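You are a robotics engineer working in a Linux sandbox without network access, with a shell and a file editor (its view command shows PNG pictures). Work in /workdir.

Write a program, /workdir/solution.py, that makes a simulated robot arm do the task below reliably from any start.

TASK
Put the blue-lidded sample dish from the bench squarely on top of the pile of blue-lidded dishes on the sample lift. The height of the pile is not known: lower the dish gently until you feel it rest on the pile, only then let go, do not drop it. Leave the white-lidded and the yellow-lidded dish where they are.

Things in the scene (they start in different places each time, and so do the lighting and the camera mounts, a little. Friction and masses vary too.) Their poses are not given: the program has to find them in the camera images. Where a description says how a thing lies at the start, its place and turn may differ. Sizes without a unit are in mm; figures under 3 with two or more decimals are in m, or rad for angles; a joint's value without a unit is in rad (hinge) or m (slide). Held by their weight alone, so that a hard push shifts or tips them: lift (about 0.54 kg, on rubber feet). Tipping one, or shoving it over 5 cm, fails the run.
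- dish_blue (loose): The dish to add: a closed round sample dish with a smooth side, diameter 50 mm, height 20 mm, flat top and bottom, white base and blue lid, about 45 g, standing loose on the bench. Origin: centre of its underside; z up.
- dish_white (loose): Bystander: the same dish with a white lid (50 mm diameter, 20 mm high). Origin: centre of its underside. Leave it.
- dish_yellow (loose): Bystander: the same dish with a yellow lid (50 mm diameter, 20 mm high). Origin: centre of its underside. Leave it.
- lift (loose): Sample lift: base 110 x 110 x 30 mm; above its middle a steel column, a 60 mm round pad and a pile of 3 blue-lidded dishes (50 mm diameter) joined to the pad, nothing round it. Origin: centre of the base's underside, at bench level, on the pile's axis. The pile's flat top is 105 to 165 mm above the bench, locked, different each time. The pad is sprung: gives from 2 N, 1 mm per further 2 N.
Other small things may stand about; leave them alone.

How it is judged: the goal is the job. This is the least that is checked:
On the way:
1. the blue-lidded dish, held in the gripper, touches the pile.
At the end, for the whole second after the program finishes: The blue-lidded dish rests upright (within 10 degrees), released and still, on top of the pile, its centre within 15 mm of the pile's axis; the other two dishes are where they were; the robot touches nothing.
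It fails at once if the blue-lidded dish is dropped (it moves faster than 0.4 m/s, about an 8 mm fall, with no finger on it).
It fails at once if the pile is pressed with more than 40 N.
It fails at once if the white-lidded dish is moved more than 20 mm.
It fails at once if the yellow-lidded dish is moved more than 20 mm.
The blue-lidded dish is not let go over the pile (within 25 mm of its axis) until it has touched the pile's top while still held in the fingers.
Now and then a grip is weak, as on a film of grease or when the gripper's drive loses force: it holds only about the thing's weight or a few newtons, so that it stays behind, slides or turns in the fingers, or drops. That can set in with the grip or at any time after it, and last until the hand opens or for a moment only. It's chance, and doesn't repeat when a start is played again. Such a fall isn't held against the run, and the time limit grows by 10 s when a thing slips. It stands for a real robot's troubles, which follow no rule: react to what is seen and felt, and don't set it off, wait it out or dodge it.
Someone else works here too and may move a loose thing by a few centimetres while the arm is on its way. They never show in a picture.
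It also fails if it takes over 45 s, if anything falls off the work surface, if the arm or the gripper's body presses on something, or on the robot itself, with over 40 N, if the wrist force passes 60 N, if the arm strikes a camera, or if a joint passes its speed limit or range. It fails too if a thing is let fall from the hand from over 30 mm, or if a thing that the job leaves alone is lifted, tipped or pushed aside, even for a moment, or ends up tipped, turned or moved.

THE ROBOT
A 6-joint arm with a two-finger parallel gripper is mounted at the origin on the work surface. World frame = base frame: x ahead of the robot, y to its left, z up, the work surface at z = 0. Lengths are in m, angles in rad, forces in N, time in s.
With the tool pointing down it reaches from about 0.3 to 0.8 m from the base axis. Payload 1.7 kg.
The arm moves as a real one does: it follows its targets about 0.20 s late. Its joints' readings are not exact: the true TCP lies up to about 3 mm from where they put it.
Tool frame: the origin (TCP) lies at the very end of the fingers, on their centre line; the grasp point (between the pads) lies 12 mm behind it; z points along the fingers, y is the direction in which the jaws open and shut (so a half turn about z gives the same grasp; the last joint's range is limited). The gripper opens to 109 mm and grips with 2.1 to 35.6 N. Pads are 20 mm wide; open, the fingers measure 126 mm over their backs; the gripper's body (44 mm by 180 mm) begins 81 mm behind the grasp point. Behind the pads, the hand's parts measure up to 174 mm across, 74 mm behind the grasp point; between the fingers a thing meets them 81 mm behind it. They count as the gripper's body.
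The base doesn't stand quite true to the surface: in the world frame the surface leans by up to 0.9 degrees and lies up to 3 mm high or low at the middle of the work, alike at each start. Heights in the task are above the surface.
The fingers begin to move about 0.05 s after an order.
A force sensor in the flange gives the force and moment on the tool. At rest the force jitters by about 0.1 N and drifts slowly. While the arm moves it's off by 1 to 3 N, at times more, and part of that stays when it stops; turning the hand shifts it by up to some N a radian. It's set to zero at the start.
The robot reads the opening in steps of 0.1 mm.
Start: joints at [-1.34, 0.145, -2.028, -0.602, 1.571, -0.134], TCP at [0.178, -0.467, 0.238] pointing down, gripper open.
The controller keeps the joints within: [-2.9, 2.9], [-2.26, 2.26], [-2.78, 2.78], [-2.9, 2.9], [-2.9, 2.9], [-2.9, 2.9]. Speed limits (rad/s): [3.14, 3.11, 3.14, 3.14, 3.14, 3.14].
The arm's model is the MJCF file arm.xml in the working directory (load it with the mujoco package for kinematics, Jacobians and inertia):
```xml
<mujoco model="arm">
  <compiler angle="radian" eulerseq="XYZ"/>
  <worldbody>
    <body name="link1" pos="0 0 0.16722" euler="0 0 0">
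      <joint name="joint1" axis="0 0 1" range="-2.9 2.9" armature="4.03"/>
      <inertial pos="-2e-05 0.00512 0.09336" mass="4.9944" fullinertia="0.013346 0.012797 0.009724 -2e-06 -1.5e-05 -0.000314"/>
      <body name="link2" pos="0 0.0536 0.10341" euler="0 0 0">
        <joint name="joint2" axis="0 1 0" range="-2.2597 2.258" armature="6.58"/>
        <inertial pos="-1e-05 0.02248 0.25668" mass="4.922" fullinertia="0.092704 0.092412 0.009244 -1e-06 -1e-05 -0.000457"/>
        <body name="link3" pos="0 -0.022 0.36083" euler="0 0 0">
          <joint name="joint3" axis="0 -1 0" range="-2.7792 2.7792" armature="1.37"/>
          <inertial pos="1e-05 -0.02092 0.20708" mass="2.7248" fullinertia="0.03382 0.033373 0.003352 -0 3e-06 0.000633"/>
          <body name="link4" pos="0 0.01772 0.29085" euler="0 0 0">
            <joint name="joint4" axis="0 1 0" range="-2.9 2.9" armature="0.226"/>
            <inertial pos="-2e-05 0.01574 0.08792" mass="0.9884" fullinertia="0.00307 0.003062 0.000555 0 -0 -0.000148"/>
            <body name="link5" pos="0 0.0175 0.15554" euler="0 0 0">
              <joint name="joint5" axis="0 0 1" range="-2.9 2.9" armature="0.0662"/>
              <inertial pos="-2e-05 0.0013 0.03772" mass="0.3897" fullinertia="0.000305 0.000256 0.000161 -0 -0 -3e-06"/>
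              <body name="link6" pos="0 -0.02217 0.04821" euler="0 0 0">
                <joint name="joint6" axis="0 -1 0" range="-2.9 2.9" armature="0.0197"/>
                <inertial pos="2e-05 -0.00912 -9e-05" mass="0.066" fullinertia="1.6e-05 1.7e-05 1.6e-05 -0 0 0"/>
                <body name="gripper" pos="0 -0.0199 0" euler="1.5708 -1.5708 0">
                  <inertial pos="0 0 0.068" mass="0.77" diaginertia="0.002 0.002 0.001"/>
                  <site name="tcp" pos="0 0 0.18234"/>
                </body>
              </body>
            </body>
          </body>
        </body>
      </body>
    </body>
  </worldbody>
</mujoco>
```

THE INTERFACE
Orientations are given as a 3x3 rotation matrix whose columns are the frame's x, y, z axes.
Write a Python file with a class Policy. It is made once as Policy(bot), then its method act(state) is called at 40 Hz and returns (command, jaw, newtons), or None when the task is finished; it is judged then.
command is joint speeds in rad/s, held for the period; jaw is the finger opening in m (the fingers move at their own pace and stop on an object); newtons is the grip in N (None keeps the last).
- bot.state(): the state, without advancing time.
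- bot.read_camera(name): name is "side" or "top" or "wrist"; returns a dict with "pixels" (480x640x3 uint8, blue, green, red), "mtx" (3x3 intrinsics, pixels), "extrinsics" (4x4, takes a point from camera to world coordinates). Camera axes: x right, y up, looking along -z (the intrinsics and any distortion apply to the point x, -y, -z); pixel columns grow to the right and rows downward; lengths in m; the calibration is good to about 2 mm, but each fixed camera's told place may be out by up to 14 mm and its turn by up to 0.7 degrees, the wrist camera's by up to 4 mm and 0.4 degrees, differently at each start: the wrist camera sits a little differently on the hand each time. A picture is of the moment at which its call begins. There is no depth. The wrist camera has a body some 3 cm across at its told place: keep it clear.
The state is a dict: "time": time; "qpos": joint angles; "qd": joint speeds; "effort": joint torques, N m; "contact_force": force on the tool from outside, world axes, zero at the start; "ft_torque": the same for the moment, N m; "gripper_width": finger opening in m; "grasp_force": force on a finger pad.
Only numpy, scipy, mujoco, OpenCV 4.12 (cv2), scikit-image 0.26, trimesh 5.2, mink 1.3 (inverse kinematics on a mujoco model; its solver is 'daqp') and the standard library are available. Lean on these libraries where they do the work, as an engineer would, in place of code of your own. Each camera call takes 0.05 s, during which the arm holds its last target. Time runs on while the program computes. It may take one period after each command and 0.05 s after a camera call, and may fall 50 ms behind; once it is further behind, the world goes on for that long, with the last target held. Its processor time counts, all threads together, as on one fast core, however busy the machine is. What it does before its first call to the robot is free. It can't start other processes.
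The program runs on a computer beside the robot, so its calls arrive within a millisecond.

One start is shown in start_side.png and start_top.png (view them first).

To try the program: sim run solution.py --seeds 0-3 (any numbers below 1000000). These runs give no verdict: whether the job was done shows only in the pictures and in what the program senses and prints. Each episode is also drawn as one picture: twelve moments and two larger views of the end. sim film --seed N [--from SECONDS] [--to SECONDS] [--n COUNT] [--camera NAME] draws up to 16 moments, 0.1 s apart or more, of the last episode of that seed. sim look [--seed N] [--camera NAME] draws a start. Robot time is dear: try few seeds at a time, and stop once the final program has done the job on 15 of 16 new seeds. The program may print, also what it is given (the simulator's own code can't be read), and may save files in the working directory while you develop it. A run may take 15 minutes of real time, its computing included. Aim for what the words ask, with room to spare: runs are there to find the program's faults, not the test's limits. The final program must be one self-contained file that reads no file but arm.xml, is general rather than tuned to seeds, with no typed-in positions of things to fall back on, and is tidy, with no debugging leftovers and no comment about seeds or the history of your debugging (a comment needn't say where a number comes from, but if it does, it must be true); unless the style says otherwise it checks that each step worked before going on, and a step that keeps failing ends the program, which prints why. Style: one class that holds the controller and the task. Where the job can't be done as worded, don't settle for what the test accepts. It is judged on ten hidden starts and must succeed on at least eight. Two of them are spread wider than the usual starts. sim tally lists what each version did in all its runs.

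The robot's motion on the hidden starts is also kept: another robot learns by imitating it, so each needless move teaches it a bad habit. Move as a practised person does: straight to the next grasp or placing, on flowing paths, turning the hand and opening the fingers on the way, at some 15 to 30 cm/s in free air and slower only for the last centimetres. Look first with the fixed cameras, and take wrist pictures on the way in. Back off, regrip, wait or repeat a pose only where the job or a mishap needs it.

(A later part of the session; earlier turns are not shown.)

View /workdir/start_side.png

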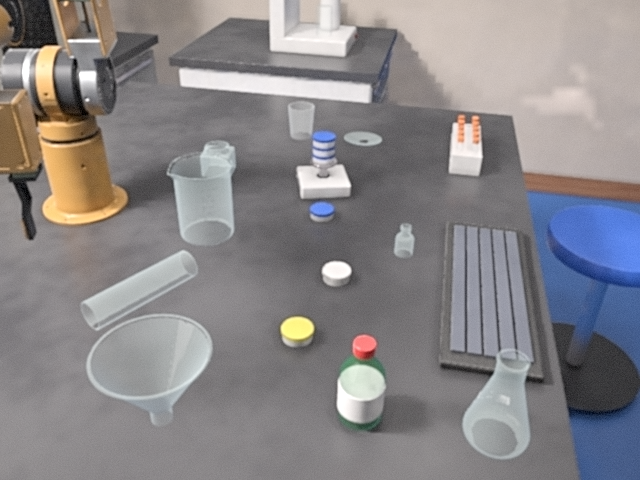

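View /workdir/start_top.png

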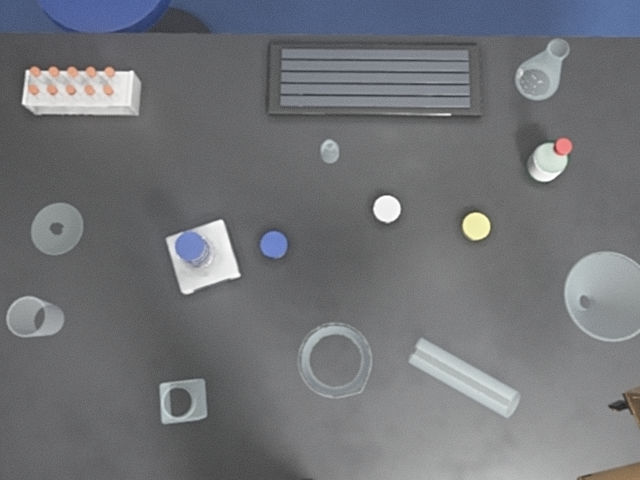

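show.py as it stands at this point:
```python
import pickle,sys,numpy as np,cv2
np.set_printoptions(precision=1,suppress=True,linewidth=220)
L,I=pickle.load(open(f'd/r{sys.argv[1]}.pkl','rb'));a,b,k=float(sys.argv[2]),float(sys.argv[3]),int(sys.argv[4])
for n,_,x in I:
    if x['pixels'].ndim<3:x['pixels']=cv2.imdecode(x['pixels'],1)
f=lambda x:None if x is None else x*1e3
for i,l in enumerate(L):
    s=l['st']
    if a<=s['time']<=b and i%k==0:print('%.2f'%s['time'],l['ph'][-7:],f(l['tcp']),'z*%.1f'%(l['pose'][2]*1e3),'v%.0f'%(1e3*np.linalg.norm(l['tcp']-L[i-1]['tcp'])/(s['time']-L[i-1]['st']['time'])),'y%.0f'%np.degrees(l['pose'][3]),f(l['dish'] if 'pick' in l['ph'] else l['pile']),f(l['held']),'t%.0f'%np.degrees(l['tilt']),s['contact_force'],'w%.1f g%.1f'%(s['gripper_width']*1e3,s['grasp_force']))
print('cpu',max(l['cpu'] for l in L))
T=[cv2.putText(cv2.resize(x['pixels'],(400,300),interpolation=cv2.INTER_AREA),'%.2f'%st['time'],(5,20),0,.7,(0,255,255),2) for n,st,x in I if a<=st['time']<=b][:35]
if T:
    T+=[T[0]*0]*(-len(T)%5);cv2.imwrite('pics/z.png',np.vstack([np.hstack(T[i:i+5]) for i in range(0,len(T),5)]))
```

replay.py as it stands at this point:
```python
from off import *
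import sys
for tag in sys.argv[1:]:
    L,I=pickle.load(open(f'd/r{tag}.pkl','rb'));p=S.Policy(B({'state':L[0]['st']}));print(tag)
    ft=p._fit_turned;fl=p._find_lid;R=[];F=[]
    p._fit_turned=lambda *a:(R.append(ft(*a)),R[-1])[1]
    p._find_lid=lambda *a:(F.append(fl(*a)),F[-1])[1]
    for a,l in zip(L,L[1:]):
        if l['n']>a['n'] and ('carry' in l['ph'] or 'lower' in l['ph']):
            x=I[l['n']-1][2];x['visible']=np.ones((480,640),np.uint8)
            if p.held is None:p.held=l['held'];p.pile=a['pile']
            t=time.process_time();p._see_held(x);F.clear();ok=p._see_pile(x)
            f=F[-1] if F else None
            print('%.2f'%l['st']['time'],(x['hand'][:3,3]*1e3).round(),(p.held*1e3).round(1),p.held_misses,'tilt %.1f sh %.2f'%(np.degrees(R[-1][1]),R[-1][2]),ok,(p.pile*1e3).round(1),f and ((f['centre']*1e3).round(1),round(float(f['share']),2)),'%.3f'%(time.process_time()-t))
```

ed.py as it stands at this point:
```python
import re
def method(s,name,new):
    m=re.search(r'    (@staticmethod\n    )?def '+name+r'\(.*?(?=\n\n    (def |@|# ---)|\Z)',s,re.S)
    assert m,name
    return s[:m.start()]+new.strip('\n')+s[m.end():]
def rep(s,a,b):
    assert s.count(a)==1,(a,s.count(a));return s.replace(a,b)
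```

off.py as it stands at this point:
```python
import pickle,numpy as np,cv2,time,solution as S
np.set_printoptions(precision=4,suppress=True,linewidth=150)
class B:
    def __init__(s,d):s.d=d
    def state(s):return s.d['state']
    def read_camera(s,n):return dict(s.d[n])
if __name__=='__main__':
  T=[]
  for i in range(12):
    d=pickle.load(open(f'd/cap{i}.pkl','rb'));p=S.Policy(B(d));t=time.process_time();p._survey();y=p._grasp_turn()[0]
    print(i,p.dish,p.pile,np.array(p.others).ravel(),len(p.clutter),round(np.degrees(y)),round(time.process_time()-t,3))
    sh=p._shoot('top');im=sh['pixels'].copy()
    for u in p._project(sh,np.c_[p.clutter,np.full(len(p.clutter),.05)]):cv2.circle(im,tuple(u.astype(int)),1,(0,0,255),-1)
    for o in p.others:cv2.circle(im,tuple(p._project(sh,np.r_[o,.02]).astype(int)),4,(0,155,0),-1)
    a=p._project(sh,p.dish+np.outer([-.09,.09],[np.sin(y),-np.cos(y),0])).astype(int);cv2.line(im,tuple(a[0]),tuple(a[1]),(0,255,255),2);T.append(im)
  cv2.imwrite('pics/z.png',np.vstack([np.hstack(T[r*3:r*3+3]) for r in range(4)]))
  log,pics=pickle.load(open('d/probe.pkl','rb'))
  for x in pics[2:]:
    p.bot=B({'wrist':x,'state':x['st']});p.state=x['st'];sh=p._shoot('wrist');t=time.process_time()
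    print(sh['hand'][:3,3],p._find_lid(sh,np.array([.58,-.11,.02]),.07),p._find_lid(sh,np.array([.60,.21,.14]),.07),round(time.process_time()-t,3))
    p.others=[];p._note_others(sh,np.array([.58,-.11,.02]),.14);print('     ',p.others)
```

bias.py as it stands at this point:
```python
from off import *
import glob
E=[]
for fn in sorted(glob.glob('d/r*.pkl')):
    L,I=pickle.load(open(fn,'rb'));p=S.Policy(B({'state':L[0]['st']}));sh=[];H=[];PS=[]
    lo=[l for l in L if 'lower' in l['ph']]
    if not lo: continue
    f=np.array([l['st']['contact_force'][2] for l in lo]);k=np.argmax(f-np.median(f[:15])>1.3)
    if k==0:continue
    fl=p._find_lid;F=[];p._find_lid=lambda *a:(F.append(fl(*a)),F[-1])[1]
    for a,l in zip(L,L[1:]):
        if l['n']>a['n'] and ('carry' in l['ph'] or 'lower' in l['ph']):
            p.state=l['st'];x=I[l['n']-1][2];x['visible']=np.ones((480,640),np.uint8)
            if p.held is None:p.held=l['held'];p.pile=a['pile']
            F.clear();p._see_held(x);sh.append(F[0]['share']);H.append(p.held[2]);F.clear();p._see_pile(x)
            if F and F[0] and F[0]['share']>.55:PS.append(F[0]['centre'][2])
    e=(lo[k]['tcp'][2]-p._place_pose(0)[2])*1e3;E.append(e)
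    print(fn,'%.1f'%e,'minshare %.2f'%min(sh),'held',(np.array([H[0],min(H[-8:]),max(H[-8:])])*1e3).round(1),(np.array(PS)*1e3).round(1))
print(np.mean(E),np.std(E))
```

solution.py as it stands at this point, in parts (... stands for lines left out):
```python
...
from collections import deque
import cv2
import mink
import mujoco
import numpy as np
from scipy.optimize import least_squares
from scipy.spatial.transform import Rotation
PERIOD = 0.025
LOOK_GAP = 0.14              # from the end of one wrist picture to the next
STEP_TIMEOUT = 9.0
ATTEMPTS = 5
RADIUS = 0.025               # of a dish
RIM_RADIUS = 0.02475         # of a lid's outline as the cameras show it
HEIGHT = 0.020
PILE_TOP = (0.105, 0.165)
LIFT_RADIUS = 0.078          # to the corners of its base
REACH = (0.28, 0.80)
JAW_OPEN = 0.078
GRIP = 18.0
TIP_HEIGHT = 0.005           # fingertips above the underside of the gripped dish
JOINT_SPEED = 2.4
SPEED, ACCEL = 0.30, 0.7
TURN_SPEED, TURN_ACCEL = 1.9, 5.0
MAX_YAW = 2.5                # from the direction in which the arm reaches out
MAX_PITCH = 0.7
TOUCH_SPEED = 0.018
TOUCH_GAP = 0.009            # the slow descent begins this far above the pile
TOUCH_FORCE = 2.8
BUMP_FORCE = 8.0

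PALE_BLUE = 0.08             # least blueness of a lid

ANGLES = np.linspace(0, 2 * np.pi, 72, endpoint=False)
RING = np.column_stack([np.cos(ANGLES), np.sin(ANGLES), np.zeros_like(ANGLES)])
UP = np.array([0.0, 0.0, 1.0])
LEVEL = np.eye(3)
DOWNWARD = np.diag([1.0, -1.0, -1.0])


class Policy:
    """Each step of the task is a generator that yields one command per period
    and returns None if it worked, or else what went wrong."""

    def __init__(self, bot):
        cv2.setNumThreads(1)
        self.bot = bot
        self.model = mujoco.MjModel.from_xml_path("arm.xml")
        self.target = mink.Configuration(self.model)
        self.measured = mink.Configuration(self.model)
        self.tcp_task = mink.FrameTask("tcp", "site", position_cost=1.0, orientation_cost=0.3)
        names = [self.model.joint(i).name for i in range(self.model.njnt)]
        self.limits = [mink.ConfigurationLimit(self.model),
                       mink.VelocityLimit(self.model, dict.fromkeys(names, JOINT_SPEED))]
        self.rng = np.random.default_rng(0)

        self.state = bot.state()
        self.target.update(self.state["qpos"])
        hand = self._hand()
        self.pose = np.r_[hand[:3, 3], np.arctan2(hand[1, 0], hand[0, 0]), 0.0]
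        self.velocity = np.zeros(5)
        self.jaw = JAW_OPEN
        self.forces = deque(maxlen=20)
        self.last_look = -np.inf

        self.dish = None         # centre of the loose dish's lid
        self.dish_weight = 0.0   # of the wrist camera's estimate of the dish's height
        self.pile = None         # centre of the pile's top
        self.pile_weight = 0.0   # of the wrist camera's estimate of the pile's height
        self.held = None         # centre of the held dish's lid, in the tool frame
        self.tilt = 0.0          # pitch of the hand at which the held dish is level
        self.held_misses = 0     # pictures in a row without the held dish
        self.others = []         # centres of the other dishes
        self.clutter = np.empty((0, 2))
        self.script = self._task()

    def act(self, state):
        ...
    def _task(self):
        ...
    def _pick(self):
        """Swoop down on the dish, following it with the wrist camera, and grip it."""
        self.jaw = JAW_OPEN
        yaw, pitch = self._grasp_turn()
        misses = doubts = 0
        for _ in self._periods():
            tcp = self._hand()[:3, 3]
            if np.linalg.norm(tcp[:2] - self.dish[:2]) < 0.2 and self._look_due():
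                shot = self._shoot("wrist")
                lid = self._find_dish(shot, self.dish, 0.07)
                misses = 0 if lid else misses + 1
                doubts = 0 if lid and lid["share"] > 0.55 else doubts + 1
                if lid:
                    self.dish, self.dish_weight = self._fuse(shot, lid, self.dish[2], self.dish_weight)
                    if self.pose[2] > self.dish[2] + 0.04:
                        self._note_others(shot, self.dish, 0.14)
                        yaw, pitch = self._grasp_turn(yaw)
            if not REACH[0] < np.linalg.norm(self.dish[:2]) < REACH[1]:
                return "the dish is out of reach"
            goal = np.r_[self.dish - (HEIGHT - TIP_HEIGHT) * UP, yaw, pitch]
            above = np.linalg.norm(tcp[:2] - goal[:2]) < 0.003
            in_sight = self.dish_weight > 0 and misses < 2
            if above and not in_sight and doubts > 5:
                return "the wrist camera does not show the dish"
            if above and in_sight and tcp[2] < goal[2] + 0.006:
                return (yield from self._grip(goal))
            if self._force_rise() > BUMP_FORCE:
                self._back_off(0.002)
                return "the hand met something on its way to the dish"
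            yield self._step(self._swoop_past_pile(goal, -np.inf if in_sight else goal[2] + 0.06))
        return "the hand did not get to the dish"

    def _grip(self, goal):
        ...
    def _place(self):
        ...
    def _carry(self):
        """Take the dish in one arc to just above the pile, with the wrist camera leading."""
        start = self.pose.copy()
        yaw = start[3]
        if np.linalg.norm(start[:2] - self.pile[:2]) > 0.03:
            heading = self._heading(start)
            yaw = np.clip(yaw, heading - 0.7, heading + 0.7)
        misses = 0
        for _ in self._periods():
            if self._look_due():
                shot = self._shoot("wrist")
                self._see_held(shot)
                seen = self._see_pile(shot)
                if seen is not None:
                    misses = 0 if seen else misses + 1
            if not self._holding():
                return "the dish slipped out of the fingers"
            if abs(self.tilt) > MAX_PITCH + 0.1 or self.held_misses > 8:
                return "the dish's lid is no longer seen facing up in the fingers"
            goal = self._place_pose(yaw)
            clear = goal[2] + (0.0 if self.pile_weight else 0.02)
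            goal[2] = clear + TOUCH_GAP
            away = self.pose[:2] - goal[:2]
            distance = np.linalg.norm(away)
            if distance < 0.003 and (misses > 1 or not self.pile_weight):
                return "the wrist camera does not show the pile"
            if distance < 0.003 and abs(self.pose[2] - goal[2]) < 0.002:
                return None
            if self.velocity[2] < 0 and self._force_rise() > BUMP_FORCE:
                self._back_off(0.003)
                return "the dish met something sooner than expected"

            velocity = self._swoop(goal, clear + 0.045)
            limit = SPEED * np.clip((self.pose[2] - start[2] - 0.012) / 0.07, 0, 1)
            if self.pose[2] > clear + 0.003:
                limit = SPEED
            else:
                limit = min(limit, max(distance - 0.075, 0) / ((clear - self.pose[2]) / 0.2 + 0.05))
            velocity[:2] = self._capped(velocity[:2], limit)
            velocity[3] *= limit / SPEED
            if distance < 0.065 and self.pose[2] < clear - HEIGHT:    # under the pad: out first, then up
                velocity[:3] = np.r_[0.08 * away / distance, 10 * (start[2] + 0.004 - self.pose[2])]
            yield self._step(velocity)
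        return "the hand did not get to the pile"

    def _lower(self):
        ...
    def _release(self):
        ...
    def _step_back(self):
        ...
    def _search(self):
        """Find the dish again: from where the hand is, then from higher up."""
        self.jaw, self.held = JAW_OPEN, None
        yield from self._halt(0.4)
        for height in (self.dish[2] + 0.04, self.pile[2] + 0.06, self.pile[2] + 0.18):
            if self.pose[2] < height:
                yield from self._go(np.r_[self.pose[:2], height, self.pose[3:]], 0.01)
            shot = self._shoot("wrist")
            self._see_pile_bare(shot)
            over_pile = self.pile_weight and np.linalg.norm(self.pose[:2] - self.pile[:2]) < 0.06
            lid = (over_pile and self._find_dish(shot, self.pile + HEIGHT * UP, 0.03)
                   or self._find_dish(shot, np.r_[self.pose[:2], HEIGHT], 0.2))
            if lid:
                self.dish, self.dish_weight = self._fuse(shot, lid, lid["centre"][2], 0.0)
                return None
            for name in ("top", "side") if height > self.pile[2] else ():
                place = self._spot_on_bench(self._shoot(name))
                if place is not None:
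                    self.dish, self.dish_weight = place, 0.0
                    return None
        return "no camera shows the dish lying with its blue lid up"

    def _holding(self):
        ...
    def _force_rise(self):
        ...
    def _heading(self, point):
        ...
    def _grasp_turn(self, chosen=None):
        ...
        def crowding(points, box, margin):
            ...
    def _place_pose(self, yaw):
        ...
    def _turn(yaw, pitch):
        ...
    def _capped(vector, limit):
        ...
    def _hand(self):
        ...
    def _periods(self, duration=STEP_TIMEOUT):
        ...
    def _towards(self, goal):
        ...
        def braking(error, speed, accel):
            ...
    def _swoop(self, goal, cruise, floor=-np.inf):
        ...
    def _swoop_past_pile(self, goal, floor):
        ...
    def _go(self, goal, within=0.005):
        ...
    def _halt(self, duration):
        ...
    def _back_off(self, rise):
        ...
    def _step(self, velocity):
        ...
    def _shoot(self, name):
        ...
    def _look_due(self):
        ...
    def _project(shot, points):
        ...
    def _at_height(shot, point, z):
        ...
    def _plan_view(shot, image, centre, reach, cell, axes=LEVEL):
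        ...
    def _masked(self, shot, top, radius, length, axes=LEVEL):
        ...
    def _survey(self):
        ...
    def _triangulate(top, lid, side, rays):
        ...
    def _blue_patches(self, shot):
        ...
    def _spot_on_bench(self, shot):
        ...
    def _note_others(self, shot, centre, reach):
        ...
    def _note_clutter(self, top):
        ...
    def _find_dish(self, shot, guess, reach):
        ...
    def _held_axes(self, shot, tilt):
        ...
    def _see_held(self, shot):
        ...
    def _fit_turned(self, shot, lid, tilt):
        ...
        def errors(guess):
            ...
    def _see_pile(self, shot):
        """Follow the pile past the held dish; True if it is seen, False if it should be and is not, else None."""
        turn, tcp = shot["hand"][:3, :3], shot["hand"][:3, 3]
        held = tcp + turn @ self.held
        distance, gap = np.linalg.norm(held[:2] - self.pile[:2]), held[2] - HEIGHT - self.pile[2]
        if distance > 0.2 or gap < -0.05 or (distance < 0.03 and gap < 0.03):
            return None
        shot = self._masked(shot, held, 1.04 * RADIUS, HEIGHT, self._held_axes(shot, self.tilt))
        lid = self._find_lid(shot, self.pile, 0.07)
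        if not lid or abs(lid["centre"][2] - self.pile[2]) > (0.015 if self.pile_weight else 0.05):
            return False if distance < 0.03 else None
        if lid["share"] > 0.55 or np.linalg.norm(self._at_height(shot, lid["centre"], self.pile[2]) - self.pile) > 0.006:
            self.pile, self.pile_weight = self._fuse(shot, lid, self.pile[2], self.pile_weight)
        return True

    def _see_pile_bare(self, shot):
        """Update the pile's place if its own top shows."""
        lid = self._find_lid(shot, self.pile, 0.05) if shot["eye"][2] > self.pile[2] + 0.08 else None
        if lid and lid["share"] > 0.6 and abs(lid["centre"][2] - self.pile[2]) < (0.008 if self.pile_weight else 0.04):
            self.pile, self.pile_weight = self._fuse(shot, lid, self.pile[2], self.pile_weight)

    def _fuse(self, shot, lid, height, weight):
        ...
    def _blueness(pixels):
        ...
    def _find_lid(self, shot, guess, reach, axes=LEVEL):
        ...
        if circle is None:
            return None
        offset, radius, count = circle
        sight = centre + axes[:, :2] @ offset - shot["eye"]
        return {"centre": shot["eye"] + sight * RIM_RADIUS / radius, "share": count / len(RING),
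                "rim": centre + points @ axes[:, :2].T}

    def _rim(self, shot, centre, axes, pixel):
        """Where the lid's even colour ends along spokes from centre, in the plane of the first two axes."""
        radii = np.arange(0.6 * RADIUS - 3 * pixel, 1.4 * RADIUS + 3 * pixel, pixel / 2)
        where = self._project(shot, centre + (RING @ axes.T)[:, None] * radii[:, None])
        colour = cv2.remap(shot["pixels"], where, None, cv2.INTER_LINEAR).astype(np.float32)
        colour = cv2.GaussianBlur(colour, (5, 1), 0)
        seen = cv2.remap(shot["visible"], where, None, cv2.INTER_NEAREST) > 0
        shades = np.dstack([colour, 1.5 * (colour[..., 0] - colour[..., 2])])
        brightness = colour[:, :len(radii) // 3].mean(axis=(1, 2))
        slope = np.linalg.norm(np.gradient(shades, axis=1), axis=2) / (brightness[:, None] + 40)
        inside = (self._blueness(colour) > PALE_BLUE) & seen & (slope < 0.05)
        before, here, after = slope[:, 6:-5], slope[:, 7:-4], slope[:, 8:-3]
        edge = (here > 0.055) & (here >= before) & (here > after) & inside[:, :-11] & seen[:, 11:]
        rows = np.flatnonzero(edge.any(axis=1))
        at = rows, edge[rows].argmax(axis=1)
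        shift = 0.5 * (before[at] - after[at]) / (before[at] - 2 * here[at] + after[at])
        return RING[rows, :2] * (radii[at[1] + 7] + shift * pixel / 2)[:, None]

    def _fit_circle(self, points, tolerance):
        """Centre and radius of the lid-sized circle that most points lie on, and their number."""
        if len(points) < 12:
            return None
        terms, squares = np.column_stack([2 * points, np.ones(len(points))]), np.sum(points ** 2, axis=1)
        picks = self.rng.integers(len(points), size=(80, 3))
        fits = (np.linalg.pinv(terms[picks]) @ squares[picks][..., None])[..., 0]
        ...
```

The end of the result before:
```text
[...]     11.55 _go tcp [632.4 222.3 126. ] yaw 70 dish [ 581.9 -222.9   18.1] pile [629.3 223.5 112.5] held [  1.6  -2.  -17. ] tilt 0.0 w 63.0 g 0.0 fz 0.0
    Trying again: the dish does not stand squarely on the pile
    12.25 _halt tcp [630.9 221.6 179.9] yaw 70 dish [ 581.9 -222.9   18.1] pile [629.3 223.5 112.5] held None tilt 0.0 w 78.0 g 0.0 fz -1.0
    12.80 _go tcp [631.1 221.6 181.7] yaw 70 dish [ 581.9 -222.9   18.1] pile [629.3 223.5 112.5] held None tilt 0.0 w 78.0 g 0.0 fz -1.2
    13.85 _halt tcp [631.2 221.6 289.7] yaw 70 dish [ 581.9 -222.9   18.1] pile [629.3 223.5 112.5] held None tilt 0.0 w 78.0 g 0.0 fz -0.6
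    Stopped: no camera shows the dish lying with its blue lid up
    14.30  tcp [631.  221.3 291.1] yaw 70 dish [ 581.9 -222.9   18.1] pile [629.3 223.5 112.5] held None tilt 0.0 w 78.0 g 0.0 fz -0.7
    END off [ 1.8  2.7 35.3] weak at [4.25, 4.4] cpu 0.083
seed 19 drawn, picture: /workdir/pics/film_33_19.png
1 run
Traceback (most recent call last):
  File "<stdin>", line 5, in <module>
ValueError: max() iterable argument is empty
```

```bash
cd /workdir; python show.py 30289 9.7 13 400; cp pics/z.png pics/z2.png; python show.py 77136 9.2 11.2 4 | cut -c1-120; sed -i "s/;print(tag)/;print(tag)\n    for n,_,x in I:\n        if x['pixels'].ndim<3:x['pixels']=cv2.imdecode(x['pixels'],1)/" replay.py; python replay.py 77136 | tail -12
```

View /workdir/pics/z.png

View /workdir/pics/z2.png

```text
11.60 rch/_go [519.4 197.  193.9] z*212.3 v13 y78 [531.6 255.1 144.2] None t0 [ 2.6 -2.1  0.2] w78.0 g0.0
cpu 0.06736694899999995
9.20 /_carry [621.8  64.8 199.9] z*195.9 v219 y70 [642.  244.3 127. ] [  1.3  -1.9 -16.1] t0 [-1.9 -0.8 -0.1] w49.7 g18.
9.35 /_carry [626.2  98.2 200.3] z*195.8 v82 y70 [630.  235.5 127. ] [  1.4  -2.  -16.4] t0 [-1.3  0.5 -0.9] w49.7 g18.0
9.45 /_carry [628.7 119.9 200.2] z*195.7 v209 y70 [630.  235.5 127. ] [  1.4  -2.  -16.4] t0 [ 0.8 -0.2 -0.7] w49.7 g18.
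9.60 /_carry [630.7 152.8 200. ] z*188.9 v201 y70 [629.  233.7 113. ] [  1.4  -1.9 -16.8] t0 [-0.9  0.3 -2.3] w49.7 g18.
9.75 /_carry [631.4 181.4 195.2] z*177.0 v68 y70 [628.8 230.2 112.5] [  1.4  -2.  -16.6] t0 [-0.8 -1.7  0.9] w49.7 g18.0
9.85 /_carry [629.3 196.4 185.3] z*168.9 v164 y70 [628.8 230.2 112.5] [  1.4  -2.  -16.6] t0 [-1.5 -0.2  0.3] w49.7 g18.
10.00 /_carry [629.6 211.8 173.6] z*158.5 v103 y70 [628.8 230.2 112.5] [  1.5  -2.  -16.8] t0 [-1.2 -0.  -2.2] w49.7 g18
10.15 /_carry [631.1 220.6 165.1] z*146.8 v28 y70 [628.8 230.2 112.5] [  1.5  -2.  -16.7] t0 [-2.3 -0.8 -0.7] w49.7 g18.
10.25 /_carry [632.5 224.2 158.5] z*138.2 v71 y70 [628.8 230.2 112.5] [  1.5  -2.  -16.7] t0 [-2.8 -0.9 -0.9] w49.7 g18.
10.40 /_carry [631.9 226.7 146. ] z*136.0 v88 y70 [629.3 223.5 112.5] [  1.4  -1.9 -16.6] t0 [-0.5 -1.4 -1.6] w49.7 g18.
10.55 /_carry [630.9 226.9 138.6] z*130.8 v9 y70 [629.3 223.5 112.5] [  1.4  -1.9 -16.6] t0 [-0.8 -0.7 -1. ] w49.7 g18.0
10.65 /_carry [630.7 226.8 136.3] z*127.3 v23 y70 [629.3 223.5 112.5] [  1.4  -1.9 -16.6] t0 [-1.  -0.1 -0.3] w49.7 g18.
10.80 /_lower [630.8 224.9 131.3] z*125.5 v32 y70 [629.3 223.5 112.5] [  1.4  -2.  -16.6] t0 [-2.4  0.5  2. ] w49.7 g18.
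10.95 /_lower [632.  223.5 129.5] z*123.7 v5 y70 [629.3 223.5 112.5] [  1.5  -2.  -16.8] t0 [-2.6  0.9  5.9] w49.7 g18.0
11.05 /_lower [632.4 223.1 128.5] z*121.9 v9 y70 [629.3 223.5 112.5] [  1.5  -2.  -16.8] t0 [-3.1  0.5  8.1] w49.7 g18.0
11.20 r/_halt [632.8 223.1 127.1] z*126.4 v9 y70 [629.3 223.5 112.5] [  1.6  -2.  -17. ] t0 [-4.7 -0.  11. ] w49.7 g18.0
cpu 0.08275317100000001
8.88 [611.  -9. 189.] [  1.2  -1.8 -15.9] 0 tilt -0.1 sh 0.85 None [642.  244.3 127. ] None 0.011
9.07 [618.  36. 198.] [  1.3  -1.9 -16. ] 0 tilt -0.0 sh 0.83 None [642.  244.3 127. ] None 0.010
9.28 [624.  81. 200.] [  1.3  -2.  -16.3] 0 tilt -0.0 sh 0.79 True [629.7 235.2 127. ] (array([629.6, 232.3, 136.4]), 0.42) 0.017
9.47 [629. 125. 200.] [  1.3  -1.9 -16.4] 0 tilt -0.1 sh 0.85 True [629.1 233.7 112.3] (array([629.1, 233.7, 112.3]), 0.57) 0.017
9.68 [631. 167. 199.] [  1.5  -2.  -16.8] 0 tilt -0.3 sh 0.89 True [628.6 230.3 112.6] (array([628.6, 230.3, 112.9]), 0.6) 0.017
9.88 [629. 199. 183.] [  1.5  -2.  -16.9] 0 tilt -0.5 sh 0.92 True [628.6 230.3 112.6] (array([628.8, 229.5, 124.8]), 0.46) 0.014
10.07 [630. 217. 170.] [  1.5  -2.  -16.7] 0 tilt -0.4 sh 0.92 True [628.6 230.3 112.6] (array([629.5, 227.8, 119.8]), 0.47) 0.014
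10.28 [633. 225. 157.] [  1.4  -1.9 -16.5] 0 tilt -0.5 sh 0.90 True [629.3 224.1 112.6] (array([629.5, 226.5, 118.9]), 0.32) 0.013
10.47 [631. 227. 141.] [  1.3  -2.  -16.5] 0 tilt -0.2 sh 0.89 None [629.3 224.1 112.6] None 0.009
10.68 [631. 227. 136.] [  1.3  -1.9 -16.4] 0 tilt -0.5 sh 0.90 None [629.3 224.1 112.6] None 0.011
10.88 [632. 224. 130.] [  1.5  -2.  -17. ] 0 tilt -1.3 sh 0.89 None [629.3 224.1 112.6] None 0.010
11.07 [632. 223. 128.] [  1.6  -2.1 -17. ] 0 tilt -1.3 sh 0.90 None [629.3 224.1 112.6] None 0.010
```

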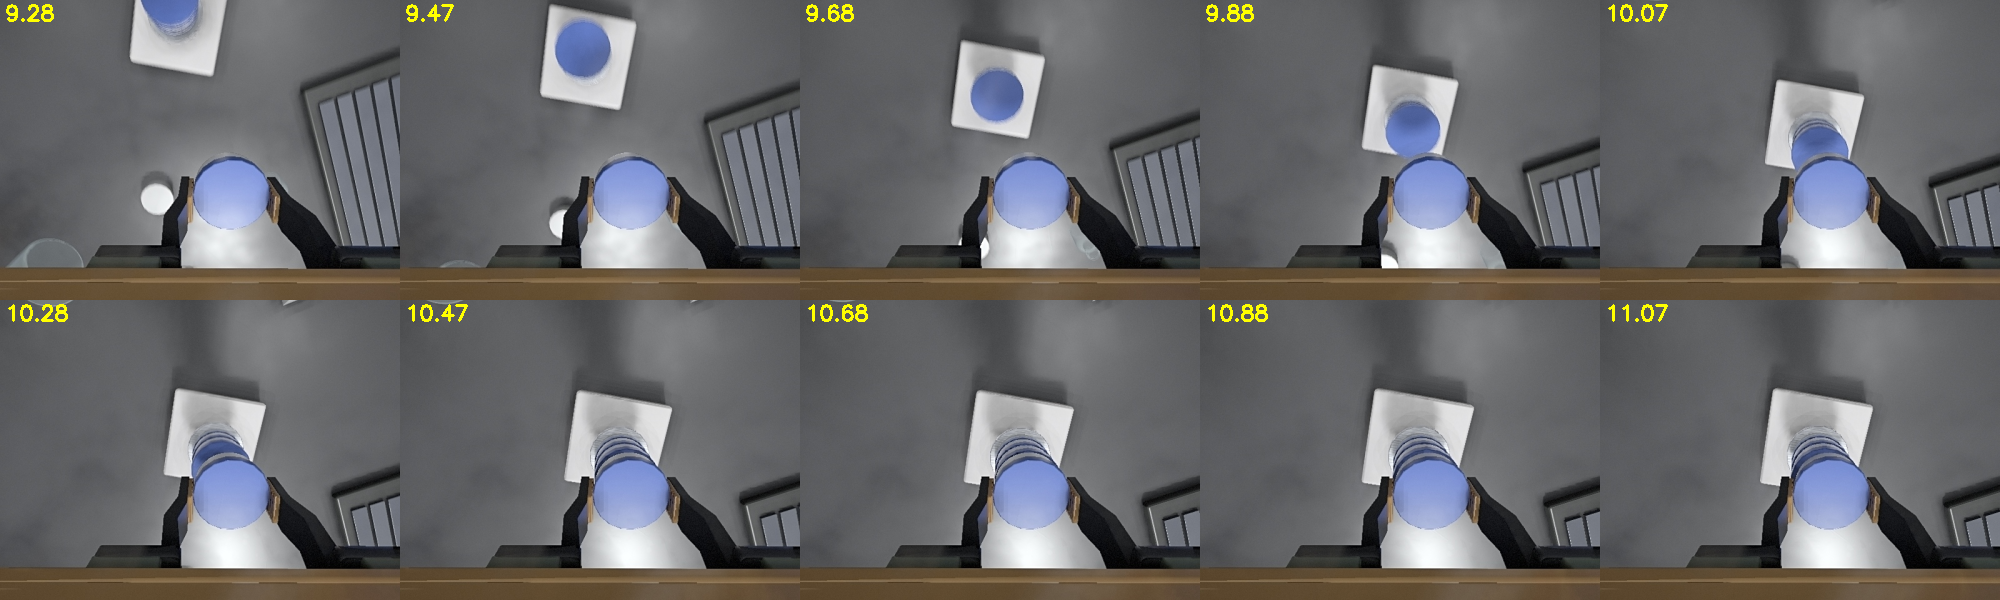

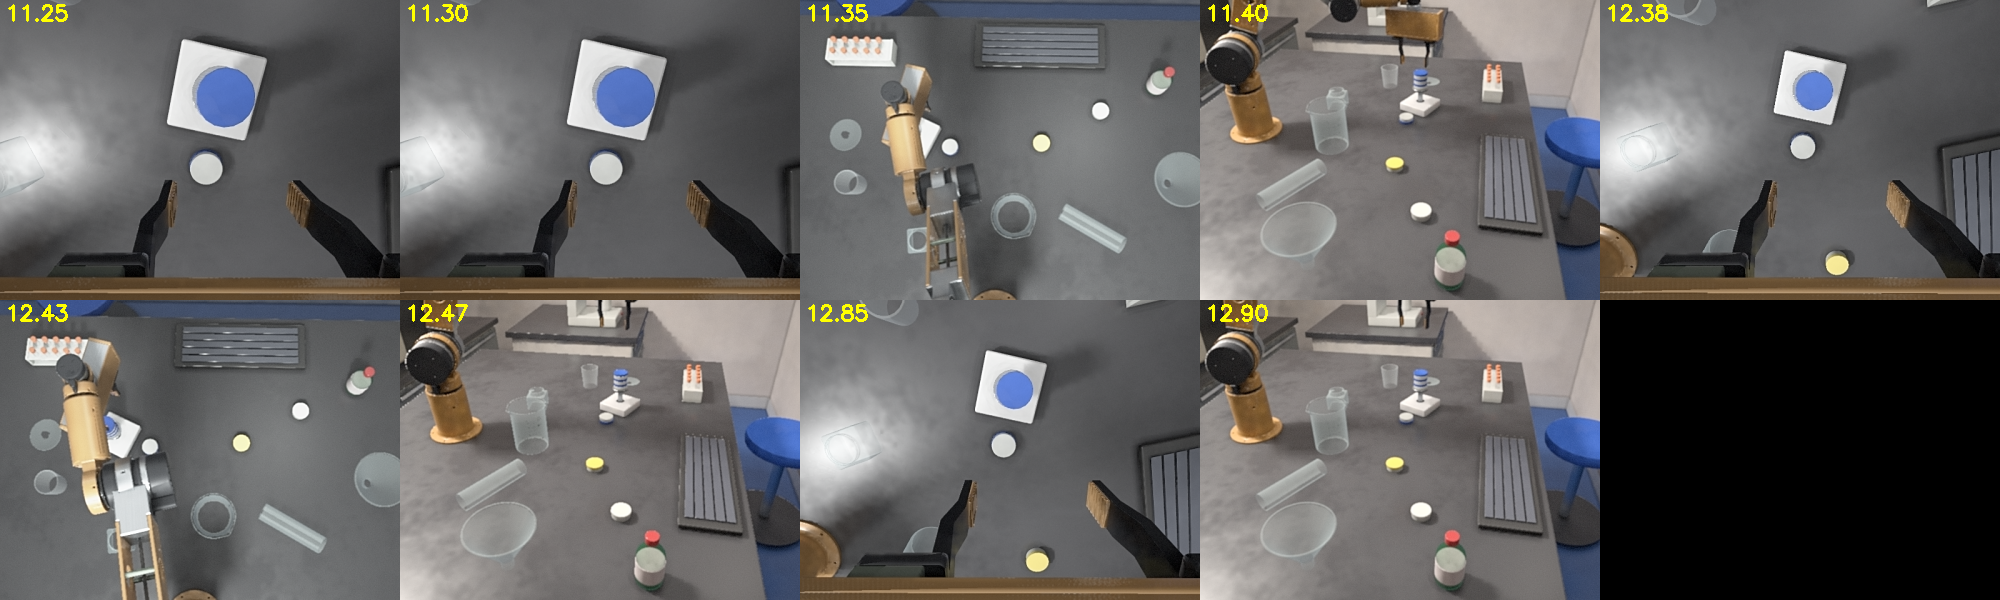

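```bash
cd /workdir; cp solution.py v3.py; cat > e6.py <<'E'
from ed import *
s=open('solution.py').read()
s=method(s,'_fuse','''
    def _fuse(self, shot, lid, place, spread):
        """Kalman update of a lid's place and its covariance. A sighting is sharp across the line of
        sight and, unless the whole rim shows, vague along it. One far off means the thing was moved."""
        sight = lid["centre"] - shot["eye"]
        along = np.outer(sight, sight) / (sight @ sight)
        noise = (0.0005 / lid["share"] ** 2) ** 2 * (np.eye(3) - along) + (0.0012 / lid["share"] ** 3) ** 2 * along
        surprise = lid["centre"] - place
        moved = surprise @ np.linalg.solve(spread + noise + 0.0015 ** 2 * np.eye(3), surprise) > 12
        spread = spread + (0.03 if moved else 0.0003) ** 2 * np.diag([1.0, 1.0, 0.0])
        gain = spread @ np.linalg.inv(spread + noise)
        return place + gain @ surprise, spread - gain @ spread

    @staticmethod
    def _known(spread):
        """Whether the wrist camera has pinned down a lid's height."""
        return spread[2, 2] < 0.004 ** 2
''')
s=rep(s,"self.dish_weight = 0.0   # of the wrist camera's estimate of the dish's height","self.dish_spread = VAGUE")
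s=rep(s,"self.pile_weight = 0.0   # of the wrist camera's estimate of the pile's height","self.pile_spread = VAGUE")
s=rep(s,"DOWNWARD = np.diag([1.0, -1.0, -1.0])\n","DOWNWARD = np.diag([1.0, -1.0, -1.0])\nVAGUE = 0.02 ** 2 * np.eye(3)    # covariance of a place not yet seen from the wrist\n")
s=rep(s,"self.dish, self.dish_weight = self._fuse(shot, lid, self.dish[2], self.dish_weight)","self.dish, self.dish_spread = self._fuse(shot, lid, self.dish, self.dish_spread)")
s=rep(s,"self.dish_weight > 0 and","self._known(self.dish_spread) and")
s=rep(s,'self.dish, self.dish_weight = self._fuse(shot, lid, lid["centre"][2], 0.0)','self.dish, self.dish_spread = self._fuse(shot, lid, lid["centre"], VAGUE)')
s=rep(s,"self.dish, self.dish_weight = place, 0.0","self.dish, self.dish_spread = place, VAGUE")
s=rep(s,'''        if not lid or abs(lid["centre"][2] - self.pile[2]) > (0.015 if self.pile_weight else 0.05):''','''        if not lid or lid["share"] < 0.25 or abs(lid["centre"][2] - self.pile[2]) > 0.04:''')
s=rep(s,'''        if lid["share"] > 0.55 or np.linalg.norm(self._at_height(shot, lid["centre"], self.pile[2]) - self.pile) > 0.006:
    ''','')
s=s.replace("self.pile, self.pile_weight = self._fuse(shot, lid, self.pile[2], self.pile_weight)","self.pile, self.pile_spread = self._fuse(shot, lid, self.pile, self.pile_spread)")
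s=rep(s,'''        if lid and lid["share"] > 0.6 and abs(lid["centre"][2] - self.pile[2]) < (0.008 if self.pile_weight else 0.04):''','''        tolerance = 0.008 if self._known(self.pile_spread) else 0.04
        if lid and lid["share"] > 0.6 and abs(lid["centre"][2] - self.pile[2]) < tolerance:''')
s=s.replace("self.pile_weight","self._known(self.pile_spread)")
s=method(s,'_rim','''
    def _rim(self, shot, centre, axes, pixel):
        """Where the lid's even colour ends along spokes from centre, in the plane of the first two axes.
        Each point lies in the middle of its edge, so that motion blur does not shrink the lid."""
        radii = np.arange(0.6 * RADIUS - 3 * pixel, 1.4 * RADIUS + 3 * pixel, pixel / 2)
        where = self._project(shot, centre + (RING @ axes.T)[:, None] * radii[:, None])
        colour = cv2.remap(shot["pixels"], where, None, cv2.INTER_LINEAR).astype(np.float32)
        colour = cv2.GaussianBlur(colour, (KER, 1), 0)
        seen = cv2.remap(shot["visible"], where, None, cv2.INTER_NEAREST) > 0
        shades = np.dstack([colour, 1.5 * (colour[..., 0] - colour[..., 2])])
        brightness = colour[:, :len(radii) // 3].mean(axis=(1, 2))
        slope = np.linalg.norm(np.gradient(shades, axis=1), axis=2) / (brightness[:, None] + 40)
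        inside = (self._blueness(colour) > PALE_BLUE) & seen & (slope < 0.045)
        begins = (slope[:, 4:-6] > 0.045) & inside[:, :-10] & seen[:, 10:]
        rows = np.flatnonzero(begins.any(axis=1))
        window = np.minimum(begins[rows].argmax(axis=1)[:, None] + 4 + np.arange(WIN), len(radii) - 1)
        edge = slope[rows[:, None], window]
        edge *= np.cumprod(edge > FRAC * np.maximum.accumulate(edge, axis=1), axis=1)
        return RING[rows, :2] * np.average(radii[window], axis=1, weights=edge ** 2)[:, None]
''')
s+="\nKER,WIN,FRAC=7,20,0.4\n"
open('solution.py','w').write(s)
E
python e6.py; cat > bias.py <<'E'
from off import *
import glob,sys
DATA=[]
for fn in sorted(glob.glob('d/r*.pkl')):
    L,I=pickle.load(open(fn,'rb'))
    for n,_,x in I:
        if x['pixels'].ndim<3:x['pixels']=cv2.imdecode(x['pixels'],1)
    if not any(t in fn for t in('1427','35623','30289','43450','19809','52094')):DATA.append((fn,L,I))
for cfg in eval(sys.argv[1]):
  S.KER,S.WIN,S.FRAC=cfg;E=[];SH=[];SW=[];Z=[]
  for fn,L,I in DATA:
    p=S.Policy(B({'state':L[0]['st']}));sh=[];H=[];PS=[]
    k0=[i for i,l in enumerate(L) if 'lower' in l['ph']][0];lo=L[k0-6:]
    f=np.array([l['st']['contact_force'][2] for l in lo]);k=np.argmax(f-np.median(f[:8])>1.5)
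    if '87029' in fn:k=np.argmax(f>1)
    fl=p._find_lid;F=[];p._find_lid=lambda *a:(F.append(fl(*a)),F[-1])[1]
    for a,l in zip(L,L[1:]):
        if l['n']>a['n'] and ('carry' in l['ph'] or 'lower' in l['ph']) and l['st']['time']<lo[k]['st']['time']:
            p.state=l['st'];x=I[l['n']-1][2];x['visible']=np.ones((480,640),np.uint8)
            if p.pile is None:p.pile=a['pile']
            if p.held is None or 'grip' in a['ph']:p.held=l['held']
            F.clear();p._see_held(x);sh.append(F[0]['share'] if F[0] else 0);H.append(p.held[2]);F.clear();p._see_pile(x)
            if F and F[0]:PS.append((F[0]['centre'][2]*1e3,F[0]['share']))
    e=(lo[k]['tcp'][2]-p._place_pose(0)[2])*1e3;E.append(e);SH.append(np.percentile(sh,10));SW.append(np.ptp(H[-7:])*1e3)
    Z+=[z-p.pile[2]*1e3-e for z,s in PS if s>.55]
    if len(sys.argv)>2:print(fn,'%.1f'%e,'sd %.1f'%(1e3*p.pile_spread[2,2]**.5),(p.pile*1e3).round(1),'sh %.2f'%SH[-1],' '.join('%.0f/%.2f'%x for x in PS))
  print(cfg,'err %.1f+-%.1f'%(np.mean(E),np.std(E)),'range',np.round([min(E),max(E)],1),'single %.1f+-%.1f n%d'%(np.mean(Z),np.std(Z),len(Z)),'share %.2f'%min(SH),'swing %.1f'%max(SW))
E
python bias.py "[(7,20,.4)]" v; python bias.py "[(k,w,f) for k in (5,7,9) for w in (14,22) for f in (.25,.5,.7)]"
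```

```text
d/r1028.pkl 2.3 sd 0.8 [624.8 126.4 131.8] sh 0.78 132/1.00 132/1.00 132/0.75 132/0.69 131/0.50
d/r19389.pkl 1.4 sd 0.7 [483.2 243.9 138.2] sh 0.81 141/0.51 137/1.00 138/1.00 139/0.81 139/0.57 138/0.51
d/r27736.pkl 5.5 sd 1.5 [572.9 110.7 150. ] sh 0.67 148/0.18 152/0.58 148/0.83 152/0.69 149/0.58 149/0.53
d/r33912.pkl 5.6 sd 0.7 [585.9 212.  136.3] sh 0.66 143/0.28 136/1.00 136/1.00 137/0.81 137/0.64 133/0.53
d/r37406.pkl 3.6 sd 0.8 [537.9 178.8 120.2] sh 0.74 120/0.69 120/1.00 121/1.00 120/0.69 120/0.56 117/0.43
d/r44636.pkl -0.6 sd 0.8 [494.7 217.2 142.9] sh 0.71 173/0.29 143/0.89 142/1.00 144/0.83 143/0.62 143/0.51
d/r55998.pkl 0.0 sd 0.9 [595.2 273.2 146.2] sh 0.79 148/0.76 147/0.88 144/0.89 146/0.78 146/0.62 143/0.50
d/r60063.pkl 1.8 sd 0.8 [530.4 263.3 116.7] sh 0.76 116/0.40 116/0.99 117/1.00 117/0.71 116/0.65 115/0.54
d/r65618.pkl 1.5 sd 0.7 [472.3 229.9 141.7] sh 0.77 137/0.17 140/0.92 142/0.93 142/0.93 143/0.69 142/0.57 142/0.53
d/r75860.pkl 3.7 sd 0.7 [587.6 160.1 112.3] sh 0.76 113/0.56 113/0.92 112/1.00 112/0.90 112/0.72 111/0.54
d/r77136.pkl 2.9 sd 1.3 [629.1 231.3 126.4] sh 0.82 98/0.29 124/0.81 125/0.86 128/0.57 129/0.60
d/r7768.pkl 2.0 sd 0.8 [550.9 256.6 139.5] sh 0.68 146/0.38 139/1.00 139/1.00 140/0.76 139/0.67 138/0.53
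d/r87029.pkl 1.5 sd 0.8 [595.1 237.8 153.7] sh 0.71 154/0.71 153/1.00 154/0.99 154/0.65 152/0.54 152/0.43
(7, 20, 0.4) err 2.4+-1.8 range [-0.6  5.6] single -2.3+-1.9 n56 share 0.66 swing 5.5
(5, 14, 0.25) err 2.1+-1.2 range [-0.4  4.1] single -2.0+-1.7 n52 share 0.66 swing 3.6
(5, 14, 0.5) err 0.9+-1.0 range [-1.3  2. ] single -1.4+-1.4 n62 share 0.67 swing 2.5
(5, 14, 0.7) err 1.1+-0.7 range [-0.7  2. ] single -1.8+-1.6 n60 share 0.73 swing 1.4
(5, 22, 0.25) err 3.3+-1.7 range [-0.1  5.8] single -2.9+-1.9 n47 share 0.64 swing 5.4
(5, 22, 0.5) err 1.1+-0.8 range [-0.5  2. ] single -1.4+-1.3 n60 share 0.67 swing 3.0
(5, 22, 0.7) err 1.1+-0.7 range [-0.8  2. ] single -1.8+-1.6 n60 share 0.72 swing 1.5
(7, 14, 0.25) err 2.1+-1.2 range [-0.4  4. ] single -2.0+-1.6 n55 share 0.68 swing 3.7
(7, 14, 0.5) err 1.4+-0.8 range [-0.2  2.3] single -1.7+-1.3 n62 share 0.68 swing 2.2
(7, 14, 0.7) err 1.1+-0.9 range [-1.6  2. ] single -1.7+-1.2 n62 share 0.74 swing 0.9
(7, 22, 0.25) err 2.7+-1.5 range [-0.3  4.5] single -2.5+-1.9 n49 share 0.64 swing 4.5
(7, 22, 0.5) err 1.3+-1.2 range [-1.  4.] single -1.6+-1.5 n61 share 0.68 swing 2.9
(7, 22, 0.7) err 1.2+-0.9 range [-1.3  2. ] single -1.8+-1.1 n62 share 0.74 swing 0.7
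(9, 14, 0.25) err 2.0+-1.1 range [-0.8  3.2] single -1.8+-1.6 n55 share 0.69 swing 2.7
(9, 14, 0.5) err 1.6+-1.0 range [-0.2  3.2] single -1.8+-1.3 n62 share 0.67 swing 1.7
(9, 14, 0.7) err 1.4+-0.6 range [0.1 2.1] single -1.9+-1.4 n63 share 0.73 swing 0.8
(9, 22, 0.25) err 2.8+-1.9 range [-0.7  5.9] single -2.5+-2.2 n47 share 0.67 swing 3.2
(9, 22, 0.5) err 1.9+-1.4 range [-0.2  5.2] single -2.1+-1.7 n62 share 0.66 swing 3.4
(9, 22, 0.7) err 1.4+-0.6 range [0.1 2.1] single -1.9+-1.3 n63 share 0.73 swing 0.7
```

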